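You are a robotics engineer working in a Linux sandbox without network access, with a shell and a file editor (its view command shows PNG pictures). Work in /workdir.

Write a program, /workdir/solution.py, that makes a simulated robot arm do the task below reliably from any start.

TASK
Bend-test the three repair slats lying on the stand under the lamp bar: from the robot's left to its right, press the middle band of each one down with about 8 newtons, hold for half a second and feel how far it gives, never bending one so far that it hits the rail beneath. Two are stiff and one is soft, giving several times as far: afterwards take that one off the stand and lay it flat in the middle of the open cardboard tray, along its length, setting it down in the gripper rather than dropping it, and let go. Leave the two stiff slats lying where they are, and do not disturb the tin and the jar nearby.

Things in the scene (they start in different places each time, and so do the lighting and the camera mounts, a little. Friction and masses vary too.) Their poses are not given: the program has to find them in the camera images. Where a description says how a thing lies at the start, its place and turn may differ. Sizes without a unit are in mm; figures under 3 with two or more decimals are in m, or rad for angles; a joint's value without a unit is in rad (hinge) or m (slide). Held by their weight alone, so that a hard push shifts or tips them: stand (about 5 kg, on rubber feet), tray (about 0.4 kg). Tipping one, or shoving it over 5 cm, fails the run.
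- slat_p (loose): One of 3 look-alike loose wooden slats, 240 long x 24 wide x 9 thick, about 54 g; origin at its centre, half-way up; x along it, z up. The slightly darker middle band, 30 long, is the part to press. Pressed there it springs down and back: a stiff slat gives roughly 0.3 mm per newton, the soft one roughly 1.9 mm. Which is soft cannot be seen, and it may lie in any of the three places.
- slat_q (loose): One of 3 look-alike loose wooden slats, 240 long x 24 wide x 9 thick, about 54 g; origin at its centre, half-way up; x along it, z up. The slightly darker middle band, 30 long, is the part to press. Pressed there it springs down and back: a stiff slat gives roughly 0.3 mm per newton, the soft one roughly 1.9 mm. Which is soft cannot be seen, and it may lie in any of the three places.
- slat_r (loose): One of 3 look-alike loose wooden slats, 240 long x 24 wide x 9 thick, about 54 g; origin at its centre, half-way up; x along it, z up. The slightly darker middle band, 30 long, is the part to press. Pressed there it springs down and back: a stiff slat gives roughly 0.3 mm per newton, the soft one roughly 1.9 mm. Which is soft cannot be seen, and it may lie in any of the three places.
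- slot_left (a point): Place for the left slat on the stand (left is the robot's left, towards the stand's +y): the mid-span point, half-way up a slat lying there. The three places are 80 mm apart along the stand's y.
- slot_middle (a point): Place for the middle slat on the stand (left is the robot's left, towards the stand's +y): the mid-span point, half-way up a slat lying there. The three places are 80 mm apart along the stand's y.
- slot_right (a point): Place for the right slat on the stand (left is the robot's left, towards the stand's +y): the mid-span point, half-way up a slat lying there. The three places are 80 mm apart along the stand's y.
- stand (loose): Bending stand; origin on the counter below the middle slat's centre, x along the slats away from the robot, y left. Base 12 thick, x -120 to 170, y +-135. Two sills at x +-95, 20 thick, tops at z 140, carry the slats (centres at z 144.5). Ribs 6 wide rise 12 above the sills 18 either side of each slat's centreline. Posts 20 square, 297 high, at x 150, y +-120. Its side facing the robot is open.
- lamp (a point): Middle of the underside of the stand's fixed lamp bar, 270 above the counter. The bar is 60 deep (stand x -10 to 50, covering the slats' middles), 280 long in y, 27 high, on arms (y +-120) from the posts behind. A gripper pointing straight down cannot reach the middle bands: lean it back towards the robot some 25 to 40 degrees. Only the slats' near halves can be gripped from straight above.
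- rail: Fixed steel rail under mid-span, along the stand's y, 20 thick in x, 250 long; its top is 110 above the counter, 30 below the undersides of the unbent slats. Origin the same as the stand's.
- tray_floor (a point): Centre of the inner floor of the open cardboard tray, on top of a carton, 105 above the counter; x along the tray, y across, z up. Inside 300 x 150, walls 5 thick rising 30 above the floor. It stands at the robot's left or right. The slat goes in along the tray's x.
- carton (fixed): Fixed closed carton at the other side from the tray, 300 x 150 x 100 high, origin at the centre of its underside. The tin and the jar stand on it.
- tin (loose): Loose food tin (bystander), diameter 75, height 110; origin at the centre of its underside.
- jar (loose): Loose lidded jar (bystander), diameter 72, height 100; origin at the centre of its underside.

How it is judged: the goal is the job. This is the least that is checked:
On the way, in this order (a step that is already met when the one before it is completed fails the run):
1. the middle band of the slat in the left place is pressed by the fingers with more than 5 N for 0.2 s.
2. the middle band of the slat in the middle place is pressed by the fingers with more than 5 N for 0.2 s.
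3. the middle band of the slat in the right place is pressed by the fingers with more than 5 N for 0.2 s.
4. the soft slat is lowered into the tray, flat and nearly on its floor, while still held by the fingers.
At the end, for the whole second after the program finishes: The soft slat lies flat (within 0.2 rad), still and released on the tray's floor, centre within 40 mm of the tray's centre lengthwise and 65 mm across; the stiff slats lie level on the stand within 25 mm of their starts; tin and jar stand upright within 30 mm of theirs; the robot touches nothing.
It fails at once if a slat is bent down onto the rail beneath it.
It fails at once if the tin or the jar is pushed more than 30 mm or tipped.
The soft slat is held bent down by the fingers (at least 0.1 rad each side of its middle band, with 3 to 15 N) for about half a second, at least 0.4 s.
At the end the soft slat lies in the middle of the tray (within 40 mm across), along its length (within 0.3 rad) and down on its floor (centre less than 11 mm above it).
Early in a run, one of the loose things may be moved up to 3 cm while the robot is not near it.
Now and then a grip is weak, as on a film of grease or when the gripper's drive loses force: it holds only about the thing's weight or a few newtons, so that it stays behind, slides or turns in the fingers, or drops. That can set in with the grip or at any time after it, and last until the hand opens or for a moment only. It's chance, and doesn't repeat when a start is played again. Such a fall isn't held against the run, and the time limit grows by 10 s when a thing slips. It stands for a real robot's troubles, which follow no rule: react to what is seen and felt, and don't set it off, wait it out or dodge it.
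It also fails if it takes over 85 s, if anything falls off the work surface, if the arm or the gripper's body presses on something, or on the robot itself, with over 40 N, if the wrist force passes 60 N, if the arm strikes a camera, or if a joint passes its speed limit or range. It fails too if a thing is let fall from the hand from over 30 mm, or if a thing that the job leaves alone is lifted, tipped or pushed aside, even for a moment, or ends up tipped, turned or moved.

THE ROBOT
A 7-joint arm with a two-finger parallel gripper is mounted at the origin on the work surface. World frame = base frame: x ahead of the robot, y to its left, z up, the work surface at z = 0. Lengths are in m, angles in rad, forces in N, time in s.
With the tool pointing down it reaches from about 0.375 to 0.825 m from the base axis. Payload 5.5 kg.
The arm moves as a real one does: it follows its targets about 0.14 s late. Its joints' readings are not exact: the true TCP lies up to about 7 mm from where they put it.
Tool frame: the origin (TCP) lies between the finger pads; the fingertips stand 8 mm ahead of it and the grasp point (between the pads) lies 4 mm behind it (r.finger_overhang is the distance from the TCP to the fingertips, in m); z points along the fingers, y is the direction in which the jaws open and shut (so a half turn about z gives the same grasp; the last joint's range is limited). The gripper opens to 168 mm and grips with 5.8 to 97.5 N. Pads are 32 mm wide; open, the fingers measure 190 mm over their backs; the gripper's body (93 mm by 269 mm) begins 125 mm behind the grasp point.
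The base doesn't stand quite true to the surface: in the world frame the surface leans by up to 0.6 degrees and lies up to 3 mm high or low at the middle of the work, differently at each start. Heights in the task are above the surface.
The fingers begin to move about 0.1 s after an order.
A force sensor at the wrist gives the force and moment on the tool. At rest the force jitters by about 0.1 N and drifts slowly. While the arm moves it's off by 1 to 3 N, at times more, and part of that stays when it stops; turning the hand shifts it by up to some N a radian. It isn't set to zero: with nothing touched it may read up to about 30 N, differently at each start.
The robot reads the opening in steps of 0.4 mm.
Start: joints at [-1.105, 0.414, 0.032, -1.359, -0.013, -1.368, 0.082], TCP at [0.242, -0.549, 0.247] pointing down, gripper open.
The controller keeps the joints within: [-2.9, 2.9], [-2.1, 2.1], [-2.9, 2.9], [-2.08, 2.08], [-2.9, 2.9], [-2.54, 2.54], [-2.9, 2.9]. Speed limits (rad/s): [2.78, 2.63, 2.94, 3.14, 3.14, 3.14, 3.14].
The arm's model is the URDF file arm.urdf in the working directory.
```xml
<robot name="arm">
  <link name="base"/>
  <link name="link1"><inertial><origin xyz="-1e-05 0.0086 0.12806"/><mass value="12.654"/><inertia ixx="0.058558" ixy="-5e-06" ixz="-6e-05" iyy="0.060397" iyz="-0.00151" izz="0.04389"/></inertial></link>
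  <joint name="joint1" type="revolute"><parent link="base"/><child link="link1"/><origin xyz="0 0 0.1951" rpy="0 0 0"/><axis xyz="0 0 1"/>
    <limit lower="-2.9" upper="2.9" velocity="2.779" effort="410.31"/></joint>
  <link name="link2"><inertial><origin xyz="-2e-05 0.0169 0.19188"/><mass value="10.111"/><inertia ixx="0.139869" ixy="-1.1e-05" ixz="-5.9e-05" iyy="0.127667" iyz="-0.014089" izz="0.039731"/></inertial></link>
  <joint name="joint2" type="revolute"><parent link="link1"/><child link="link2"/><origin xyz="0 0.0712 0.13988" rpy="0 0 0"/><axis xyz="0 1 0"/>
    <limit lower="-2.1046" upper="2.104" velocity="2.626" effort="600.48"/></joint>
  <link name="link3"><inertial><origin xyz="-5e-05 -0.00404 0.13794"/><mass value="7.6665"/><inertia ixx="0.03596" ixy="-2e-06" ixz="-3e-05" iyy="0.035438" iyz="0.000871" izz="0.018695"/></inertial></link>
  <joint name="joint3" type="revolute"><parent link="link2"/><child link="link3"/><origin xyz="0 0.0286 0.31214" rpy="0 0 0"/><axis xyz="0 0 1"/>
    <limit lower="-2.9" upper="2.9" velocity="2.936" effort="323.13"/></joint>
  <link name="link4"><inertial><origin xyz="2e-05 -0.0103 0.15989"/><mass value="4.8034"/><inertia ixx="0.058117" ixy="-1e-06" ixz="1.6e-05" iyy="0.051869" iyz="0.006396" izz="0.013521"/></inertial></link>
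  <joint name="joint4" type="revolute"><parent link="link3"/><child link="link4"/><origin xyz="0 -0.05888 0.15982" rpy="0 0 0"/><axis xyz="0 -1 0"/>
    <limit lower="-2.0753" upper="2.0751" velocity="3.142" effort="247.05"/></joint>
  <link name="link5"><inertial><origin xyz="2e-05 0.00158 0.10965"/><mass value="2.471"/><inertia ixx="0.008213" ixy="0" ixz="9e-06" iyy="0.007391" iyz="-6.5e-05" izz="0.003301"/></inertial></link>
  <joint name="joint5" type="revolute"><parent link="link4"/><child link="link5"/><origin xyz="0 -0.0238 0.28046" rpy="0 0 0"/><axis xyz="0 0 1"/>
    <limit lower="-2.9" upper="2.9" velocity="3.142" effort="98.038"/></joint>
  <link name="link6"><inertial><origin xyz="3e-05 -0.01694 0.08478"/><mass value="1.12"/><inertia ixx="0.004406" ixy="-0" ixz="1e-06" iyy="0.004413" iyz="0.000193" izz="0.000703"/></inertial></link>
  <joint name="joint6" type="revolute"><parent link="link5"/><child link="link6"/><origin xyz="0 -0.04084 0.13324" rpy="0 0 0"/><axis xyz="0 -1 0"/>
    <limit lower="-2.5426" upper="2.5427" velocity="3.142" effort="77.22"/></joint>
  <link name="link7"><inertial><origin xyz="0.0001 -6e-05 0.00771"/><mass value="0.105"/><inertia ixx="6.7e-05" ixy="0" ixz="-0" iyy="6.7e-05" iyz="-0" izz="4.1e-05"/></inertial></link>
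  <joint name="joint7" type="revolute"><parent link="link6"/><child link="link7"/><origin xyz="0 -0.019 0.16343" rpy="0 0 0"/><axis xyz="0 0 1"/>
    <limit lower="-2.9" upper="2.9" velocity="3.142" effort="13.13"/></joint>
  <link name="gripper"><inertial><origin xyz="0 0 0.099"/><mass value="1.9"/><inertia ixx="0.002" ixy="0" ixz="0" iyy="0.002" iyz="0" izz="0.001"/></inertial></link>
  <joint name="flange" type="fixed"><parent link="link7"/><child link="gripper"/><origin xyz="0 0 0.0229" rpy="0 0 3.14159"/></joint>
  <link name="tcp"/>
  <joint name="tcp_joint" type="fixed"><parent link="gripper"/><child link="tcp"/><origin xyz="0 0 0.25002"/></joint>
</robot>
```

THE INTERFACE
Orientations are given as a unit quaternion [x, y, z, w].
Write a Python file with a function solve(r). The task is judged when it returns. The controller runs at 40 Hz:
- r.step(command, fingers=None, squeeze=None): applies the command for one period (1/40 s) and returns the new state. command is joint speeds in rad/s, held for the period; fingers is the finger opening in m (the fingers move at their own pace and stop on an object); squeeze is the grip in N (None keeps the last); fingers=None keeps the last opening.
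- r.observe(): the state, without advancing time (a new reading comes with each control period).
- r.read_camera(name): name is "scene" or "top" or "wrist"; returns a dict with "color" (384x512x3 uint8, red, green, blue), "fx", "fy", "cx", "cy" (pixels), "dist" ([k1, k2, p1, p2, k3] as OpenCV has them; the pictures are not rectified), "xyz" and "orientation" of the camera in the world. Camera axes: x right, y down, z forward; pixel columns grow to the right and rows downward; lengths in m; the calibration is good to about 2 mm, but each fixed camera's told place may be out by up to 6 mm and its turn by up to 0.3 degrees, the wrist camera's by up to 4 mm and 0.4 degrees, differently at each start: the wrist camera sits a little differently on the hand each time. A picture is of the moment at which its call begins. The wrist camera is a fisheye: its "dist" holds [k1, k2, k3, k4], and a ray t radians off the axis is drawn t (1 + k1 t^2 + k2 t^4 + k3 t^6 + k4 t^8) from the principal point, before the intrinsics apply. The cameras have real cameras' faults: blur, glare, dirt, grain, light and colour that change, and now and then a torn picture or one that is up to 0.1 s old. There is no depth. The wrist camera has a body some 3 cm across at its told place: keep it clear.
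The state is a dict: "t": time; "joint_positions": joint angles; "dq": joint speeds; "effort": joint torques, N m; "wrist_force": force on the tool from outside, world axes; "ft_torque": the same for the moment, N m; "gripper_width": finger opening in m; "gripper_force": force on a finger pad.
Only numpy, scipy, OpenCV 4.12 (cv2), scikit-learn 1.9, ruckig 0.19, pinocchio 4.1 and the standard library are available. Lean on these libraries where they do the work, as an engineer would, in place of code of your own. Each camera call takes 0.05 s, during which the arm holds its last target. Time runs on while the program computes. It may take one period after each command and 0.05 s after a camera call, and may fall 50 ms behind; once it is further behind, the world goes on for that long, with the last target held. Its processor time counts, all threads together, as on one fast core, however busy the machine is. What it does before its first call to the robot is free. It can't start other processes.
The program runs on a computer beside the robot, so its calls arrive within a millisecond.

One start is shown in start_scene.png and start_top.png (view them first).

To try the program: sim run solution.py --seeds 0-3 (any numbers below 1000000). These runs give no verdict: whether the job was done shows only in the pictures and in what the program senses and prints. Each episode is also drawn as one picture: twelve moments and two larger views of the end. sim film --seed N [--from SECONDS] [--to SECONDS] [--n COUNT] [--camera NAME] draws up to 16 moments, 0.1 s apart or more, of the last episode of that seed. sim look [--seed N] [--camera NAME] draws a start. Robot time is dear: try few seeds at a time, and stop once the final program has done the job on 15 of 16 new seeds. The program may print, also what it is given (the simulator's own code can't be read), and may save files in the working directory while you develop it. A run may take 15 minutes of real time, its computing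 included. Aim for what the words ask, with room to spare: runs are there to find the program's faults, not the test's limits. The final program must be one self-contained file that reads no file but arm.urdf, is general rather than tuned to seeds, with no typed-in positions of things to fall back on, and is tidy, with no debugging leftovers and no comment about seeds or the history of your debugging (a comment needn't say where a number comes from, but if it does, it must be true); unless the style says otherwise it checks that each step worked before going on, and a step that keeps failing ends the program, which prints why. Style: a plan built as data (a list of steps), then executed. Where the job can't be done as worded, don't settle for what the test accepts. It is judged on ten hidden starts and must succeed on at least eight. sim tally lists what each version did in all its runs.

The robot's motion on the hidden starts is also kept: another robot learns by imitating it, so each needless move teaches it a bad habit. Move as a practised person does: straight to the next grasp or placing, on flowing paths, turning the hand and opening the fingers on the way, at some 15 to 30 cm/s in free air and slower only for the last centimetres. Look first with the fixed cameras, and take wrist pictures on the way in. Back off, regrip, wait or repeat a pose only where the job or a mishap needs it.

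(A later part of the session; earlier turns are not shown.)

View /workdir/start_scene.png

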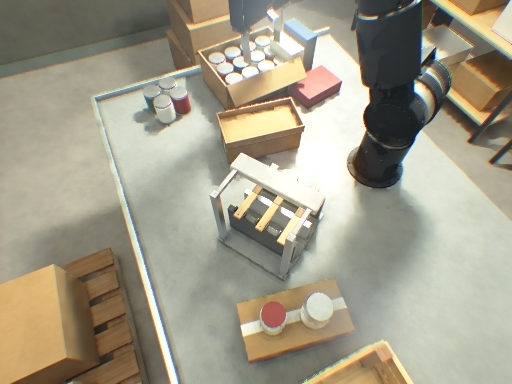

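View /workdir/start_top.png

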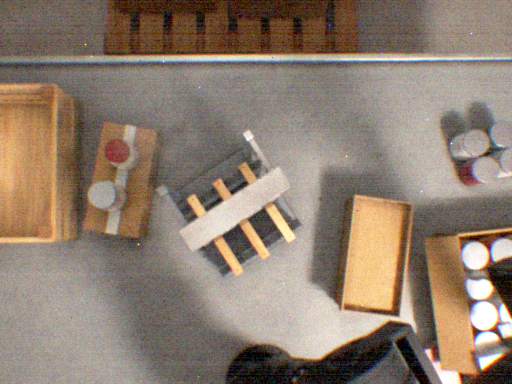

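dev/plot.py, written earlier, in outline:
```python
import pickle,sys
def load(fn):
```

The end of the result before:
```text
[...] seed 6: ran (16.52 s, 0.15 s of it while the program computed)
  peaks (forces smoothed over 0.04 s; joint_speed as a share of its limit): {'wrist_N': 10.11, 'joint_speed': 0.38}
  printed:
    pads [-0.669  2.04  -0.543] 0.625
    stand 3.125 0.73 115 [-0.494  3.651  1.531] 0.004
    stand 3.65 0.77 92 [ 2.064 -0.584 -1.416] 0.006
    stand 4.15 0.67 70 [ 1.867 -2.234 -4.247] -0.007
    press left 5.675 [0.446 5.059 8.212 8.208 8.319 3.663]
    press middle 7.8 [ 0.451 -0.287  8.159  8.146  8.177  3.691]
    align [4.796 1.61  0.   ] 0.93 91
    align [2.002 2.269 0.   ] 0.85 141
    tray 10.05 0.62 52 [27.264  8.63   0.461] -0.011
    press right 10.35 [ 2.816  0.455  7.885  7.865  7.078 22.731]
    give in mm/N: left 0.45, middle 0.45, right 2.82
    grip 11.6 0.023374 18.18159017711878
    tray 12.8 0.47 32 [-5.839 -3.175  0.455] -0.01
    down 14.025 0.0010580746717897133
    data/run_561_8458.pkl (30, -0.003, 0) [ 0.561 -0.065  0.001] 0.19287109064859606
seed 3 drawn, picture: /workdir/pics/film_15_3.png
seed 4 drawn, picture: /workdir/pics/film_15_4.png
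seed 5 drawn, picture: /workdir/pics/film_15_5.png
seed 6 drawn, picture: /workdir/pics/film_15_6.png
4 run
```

```bash
cd /workdir; cat > dev/t_w2.py <<'E'
from plot import *
np.set_printoptions(precision=1,suppress=True,linewidth=200)
rows=[]
LO=Outline(0.012, (Solid((-10, 50, -140, 140, 296.9, 297)), LIGHT));SO=Outline(.008,(Solid(*[(-120, 120, y - 12, y + 12, 140, 149) for y in (-80, 0, 80)]), WOOD))
for fn in sys.argv[1:]:
    d,t,P,T,F,w,g=load(fn);row=[];J=d['job'];S=J['stand']
    W=[p for p in d['pics'] if p['name']=='wrist'];Tp=[p for p in d['pics'] if p['name']=='top']
    for p in W[1:4]:
        v=View(p,True,arm.solids(p['state']['joint_positions'],p['state']['gripper_width'])[:2])
        tool=arm.tool(p['state']['joint_positions']);print((inverse(tool)@np.r_[p['xyz'],1])[:3]*1e3,end=' ')
        for o in (STAND_OUTLINE,LO,SO):
            f=fit_outline([v],o,S,(0.006, 0.006, 0.006, 0,0, 0.03),[(LAMP_CORE,S)],(6,5,3,2,2));print((inverse(S)@f.pose)[:3,3]*1e3,round(f.support,2),end=' | ')
        print()
    print()
    for p,box in ((Tp[0],None),(Tp[1],None),(W[4],1),(W[5],1)):
        v=View(p,p['name']=='wrist');c=v.project(apply(J['tray'],[.04*(box or 0),0,.1])).astype(int)-[80,80];c=np.clip(c,0,[352,224])
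        im=cv2.resize(p['color'][c[1]:c[1]+160,c[0]:c[0]+160,::-1],None,fx=3,fy=3,interpolation=cv2.INTER_CUBIC)
        for u in v.project(apply(J['tray'],TRAY_OUTLINE.silhouette(v,J['tray'],[])[0])): cv2.circle(im,tuple(((u-c+.5)*3).astype(int)),1,(0,255,0),-1)
        row.append(im)
    rows.append(np.hstack(row))
cv2.imwrite('pics/z.png',np.vstack(rows))
E
python3 dev/t_w2.py data/run_*_84*.pkl
```

View /workdir/pics/z.png

```text
[  67.   -24.5 -229. ] [-0.8  0.8 -0.5] 0.94 | [-0.5  1.4 -1.1] 0.98 | [0.  0.8 4.7] 0.93 | 
[  67.   -24.5 -229. ] [ 0.5 -0.1 -1.5] 0.92 | [ 1.4  1.8 -3.3] 0.89 | [0.  0.6 2.2] 0.98 | 
[  67.   -24.5 -229. ] [ 0.  -0.2 -1.8] 0.83 | [ 2.4  2.6 -5.4] 0.89 | [-0.  -1.6 -4.7] 1.0 | 

[  67.1  -24.5 -229. ] [-0.8 -0.3 -5.3] 0.83 | [-0.6 -0.1 -5.9] 0.88 | [-3.  -0.  -2.7] 0.87 | 
[  67.   -24.5 -229. ] [-0.7 -0.8 -3.9] 0.83 | [ 1.   0.4 -7.7] 0.71 | [-0.  -0.2 -1.5] 0.93 | 
[  67.   -24.5 -229. ] [ 1.2 -0.4 -7.5] 0.7 | [ 1.5  0.8 -8.1] 0.68 | [-0.  0. -4.] 0.81 | 

[  67.   -24.5 -229. ] [-4.8  0.7  1. ] 0.73 | [-0.9  4.1 -5.6] 0.71 | [0.  0.8 2.7] 0.92 | 
[  67.   -24.5 -229. ] [-2.  -0.9 -2.4] 0.75 | [-1.   1.  -4.5] 0.66 | [-0.   0.7  2.1] 0.94 | 
[  67.   -24.5 -229. ] [-0.8 -2.5 -5. ] 0.68 | [-0.9 -5.4 -4.7] 0.68 | [ 0.  -0.5 -0. ] 0.77 | 

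[  67.   -24.5 -229. ] [ 1.7 -0.5 -1.2] 0.97 | [ 1.4 -0.8 -0.5] 1.0 | [0.  0.1 0.3] 0.91 | 
[  67.1  -24.5 -229. ] [ 2.4 -0.2 -2.5] 1.0 | [ 2.3 -0.5 -2.2] 1.0 | [-0.  -0.  -3.2] 1.0 | 
[  67.   -24.5 -229. ] [ 2.2 -0.2 -2.3] 1.0 | [ 2.1 -0.5 -2. ] 1.0 | [-0.   0.6 -2.8] 1.0 |
```

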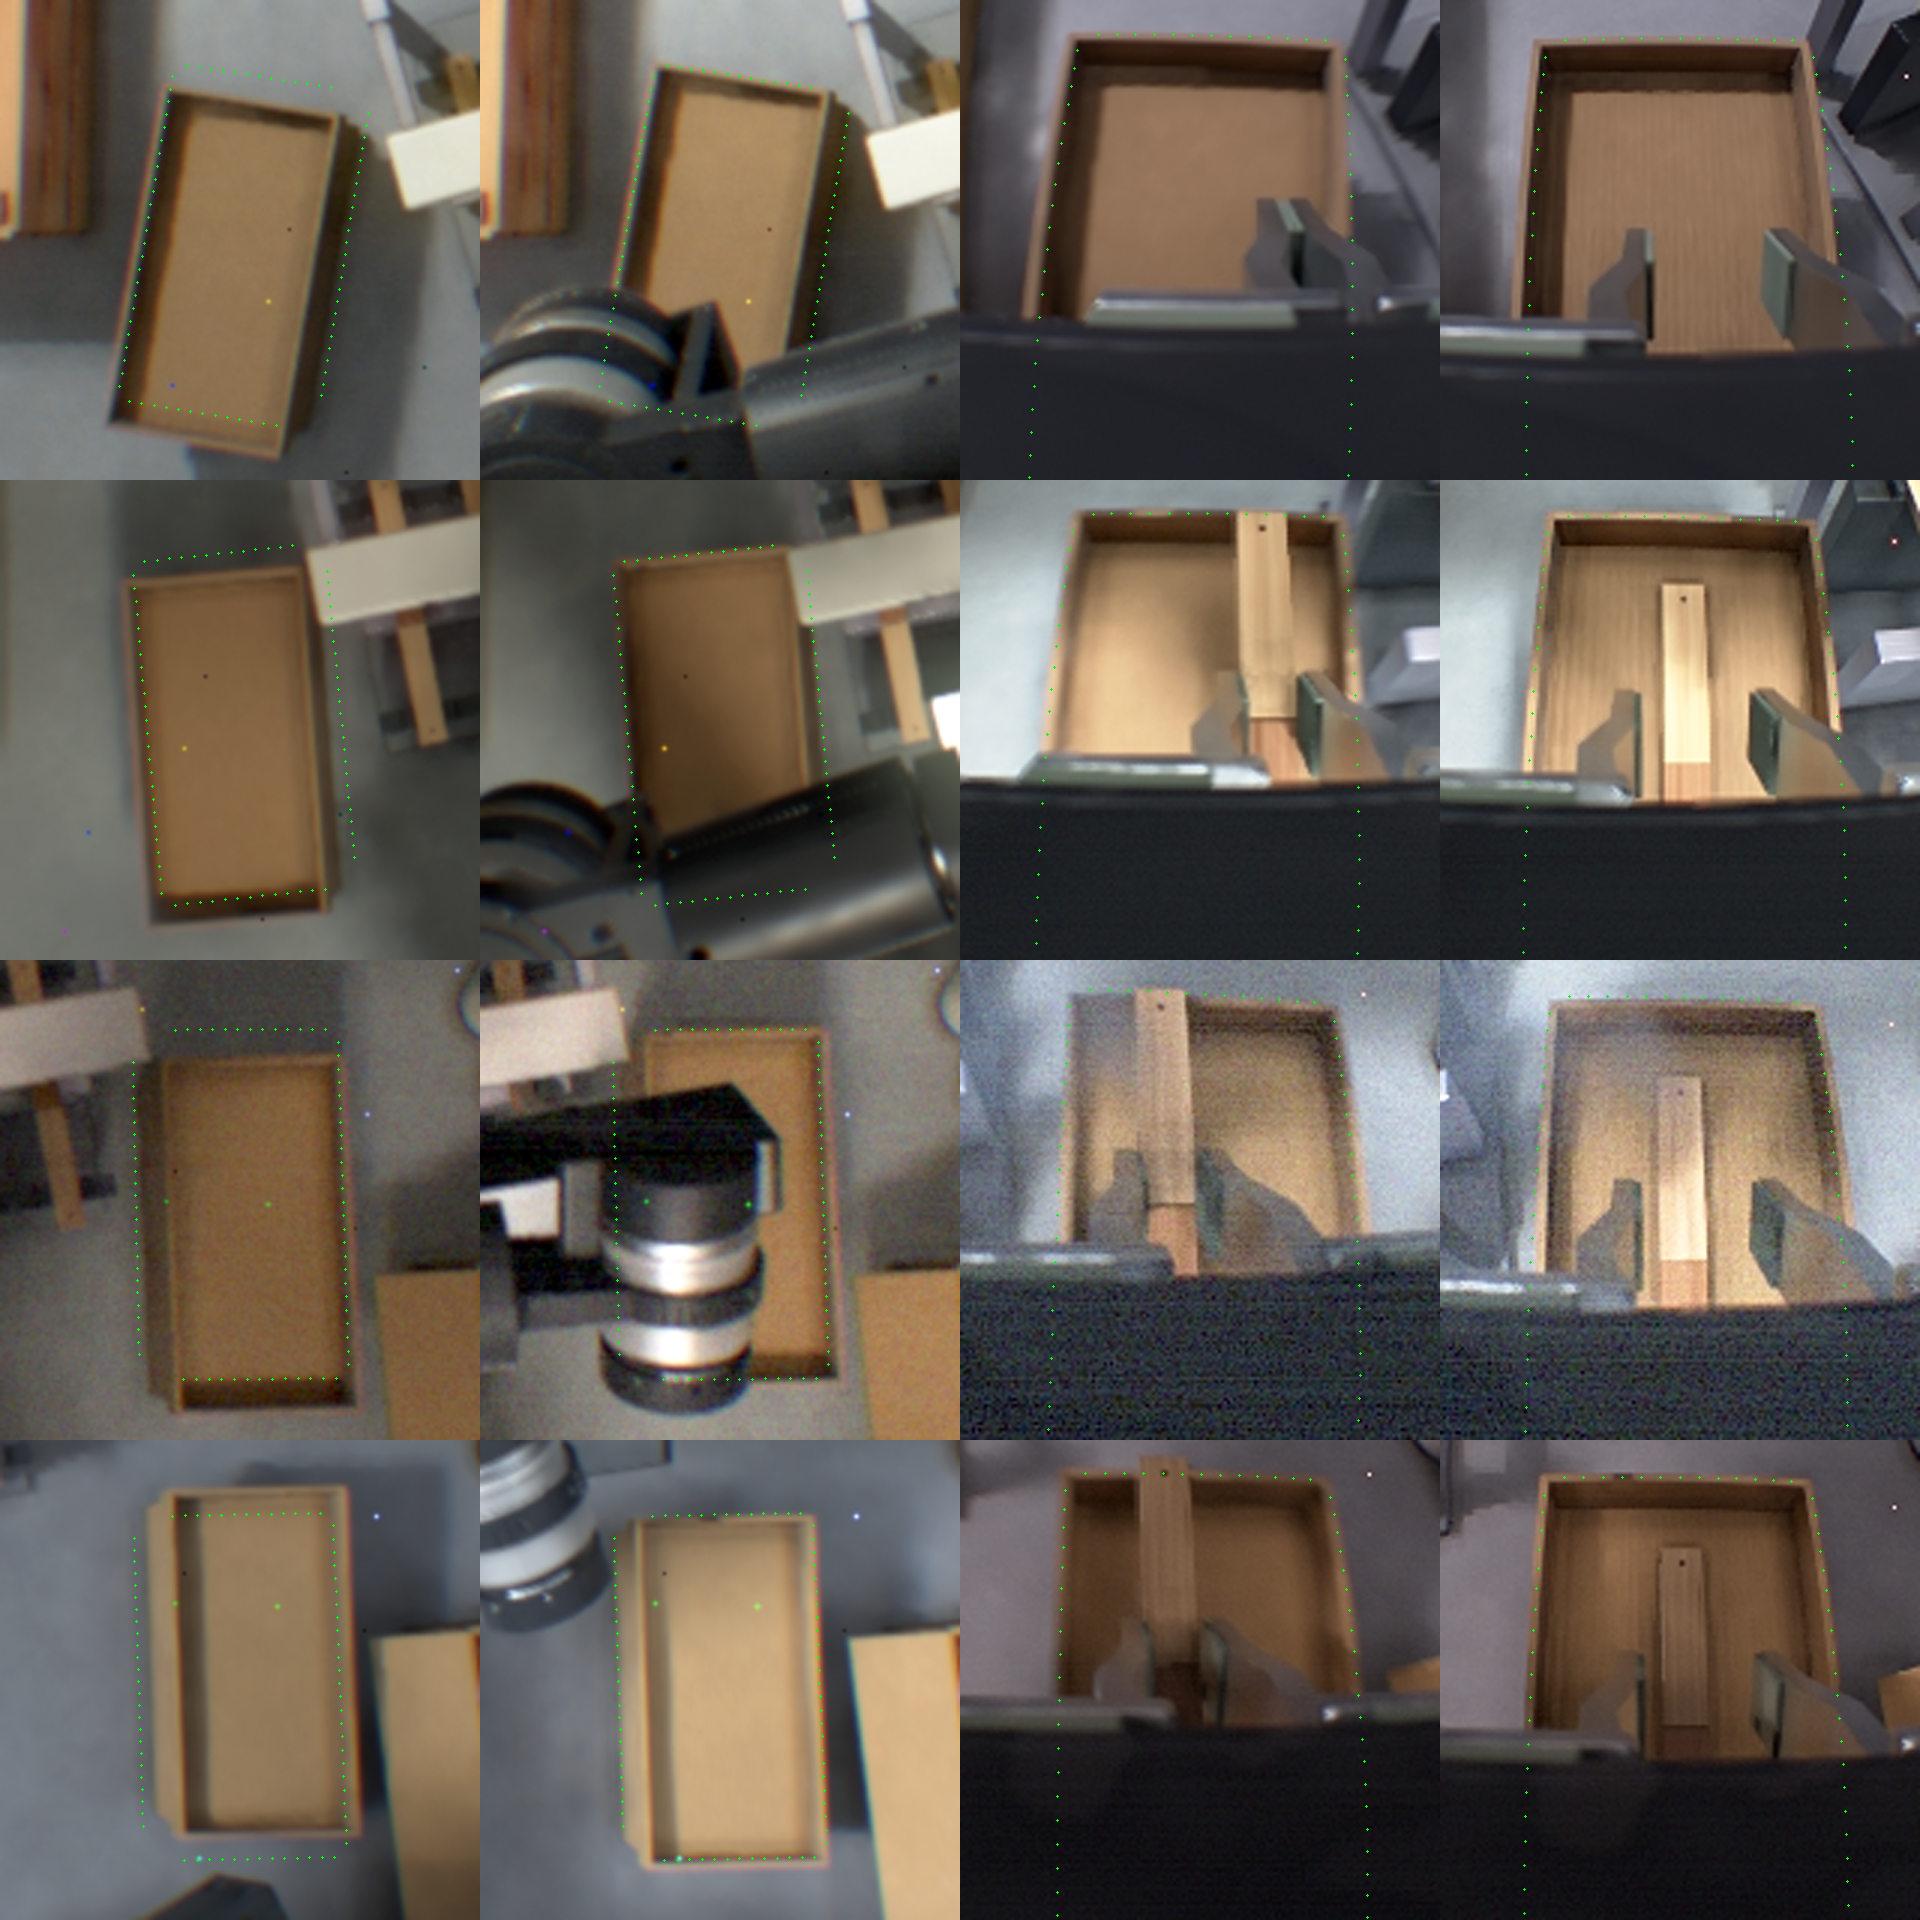

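```bash
cd /workdir; python3 dev/plot.py 9.5 17.5 data/run_493_8464.pkl data/run_550_8461.pkl; sim film --seed 3 --from 12.2 --to 14.5 --n 12 --camera wrist; python3 - <<'E'
import sys;sys.path.insert(0,'dev')
from plot import *
d,t,P,T,F,w,g=load('data/run_493_8464.pkl')
for k in np.flatnonzero((t>12.2)&(t<13.6)): print(round(t[k],2),(P[k]*1e3).round(1),round(w[k]*1e3,1),round(g[k],2))
E
```

View /workdir/pics/z.png

View /workdir/pics/film_15_3.png

```text
picture: /workdir/pics/part_0_3.png
12.22 [499.2  50.3 153.4] 44.5 0.0
12.24 [499.2  50.2 153.4] 41.1 0.0
12.27 [499.3  50.2 153.4] 37.3 0.0
12.29 [499.3  50.2 153.4] 32.4 0.0
12.32 [499.4  50.2 153.4] 27.5 0.0
12.34 [499.4  50.2 153.5] 23.4 18.53
12.37 [499.4  50.2 153.4] 23.0 18.03
12.39 [499.4  50.2 153.4] 23.0 18.0
12.42 [499.4  50.2 153.5] 23.0 18.0
12.44 [499.4  50.2 153.4] 23.0 18.0
12.47 [499.4  50.2 153.4] 23.0 18.0
12.49 [499.4  50.2 153.4] 23.0 18.0
12.52 [499.4  50.2 153.5] 23.0 18.0
12.54 [499.4  50.2 153.4] 23.0 18.0
12.57 [499.   50.  153.4] 23.0 18.0
12.59 [498.3  49.7 153.5] 23.0 18.0
12.62 [497.7  49.1 154.3] 23.0 18.0
12.64 [497.4  48.4 155.7] 23.0 18.0
12.67 [497.3  48.1 158. ] 23.0 17.95
12.69 [497.4  48.2 160.9] 22.2 16.76
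12.72 [497.3  49.6 164.2] 13.6 9.68
12.74 [497.6  50.3 168. ] 7.9 0.0
12.77 [498.3  49.6 172. ] 4.5 0.0
12.79 [498.9  48.9 175.9] 2.6 0.0
12.82 [499.2  48.5 179.6] 1.5 0.0
12.84 [499.2  48.5 183.1] 1.1 0.0
12.87 [499.2  48.6 186.2] 0.8 0.0
12.89 [499.   48.7 188.8] 0.4 0.0
12.92 [498.8  48.7 190.8] 0.4 0.0
12.94 [498.2  49.  192.2] 0.4 0.0
12.97 [497.4  49.9 193.1] 0.4 0.0
12.99 [496.6  51.3 193.5] 0.4 0.0
13.02 [496.1  52.4 193.8] 0.4 0.0
13.04 [495.8  53.4 194. ] 0.4 0.0
13.07 [495.4  54.4 194.1] 0.4 0.0
13.09 [494.8  55.9 194.1] 0.4 0.0
13.12 [494.   57.9 193.9] 0.4 0.0
13.14 [493.   60.3 193.8] 0.4 0.0
13.17 [491.9  63.3 193.6] 0.4 0.0
13.19 [490.7  66.9 193.5] 0.4 0.0
13.22 [489.3  71.1 193.4] 0.4 0.0
13.24 [487.9  75.9 193.3] 0.4 0.0
13.27 [486.4  81.2 193.2] 0.4 0.0
13.29 [484.8  87.1 193.1] 0.4 0.0
13.32 [483.1  93.4 193.1] 0.4 0.0
13.34 [481.4 100.3 193.2] 0.4 0.0
13.37 [479.6 107.4 193.4] 0.4 0.0
13.39 [477.8 114.7 193.4] 0.4 0.0
13.42 [475.9 122.  193.4] 0.4 0.0
13.44 [473.8 129.3 193.1] 0.4 0.0
13.47 [471.5 136.2 192.6] 0.4 0.0
13.49 [469.  142.8 191.9] 0.4 0.0
13.52 [466.5 149.4 191.2] 0.4 0.0
13.54 [464.3 155.8 190.5] 0.4 0.0
13.57 [462.2 162.3 190. ] 0.4 0.0
13.59 [460.3 168.8 189.5] 0.4 0.0
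```

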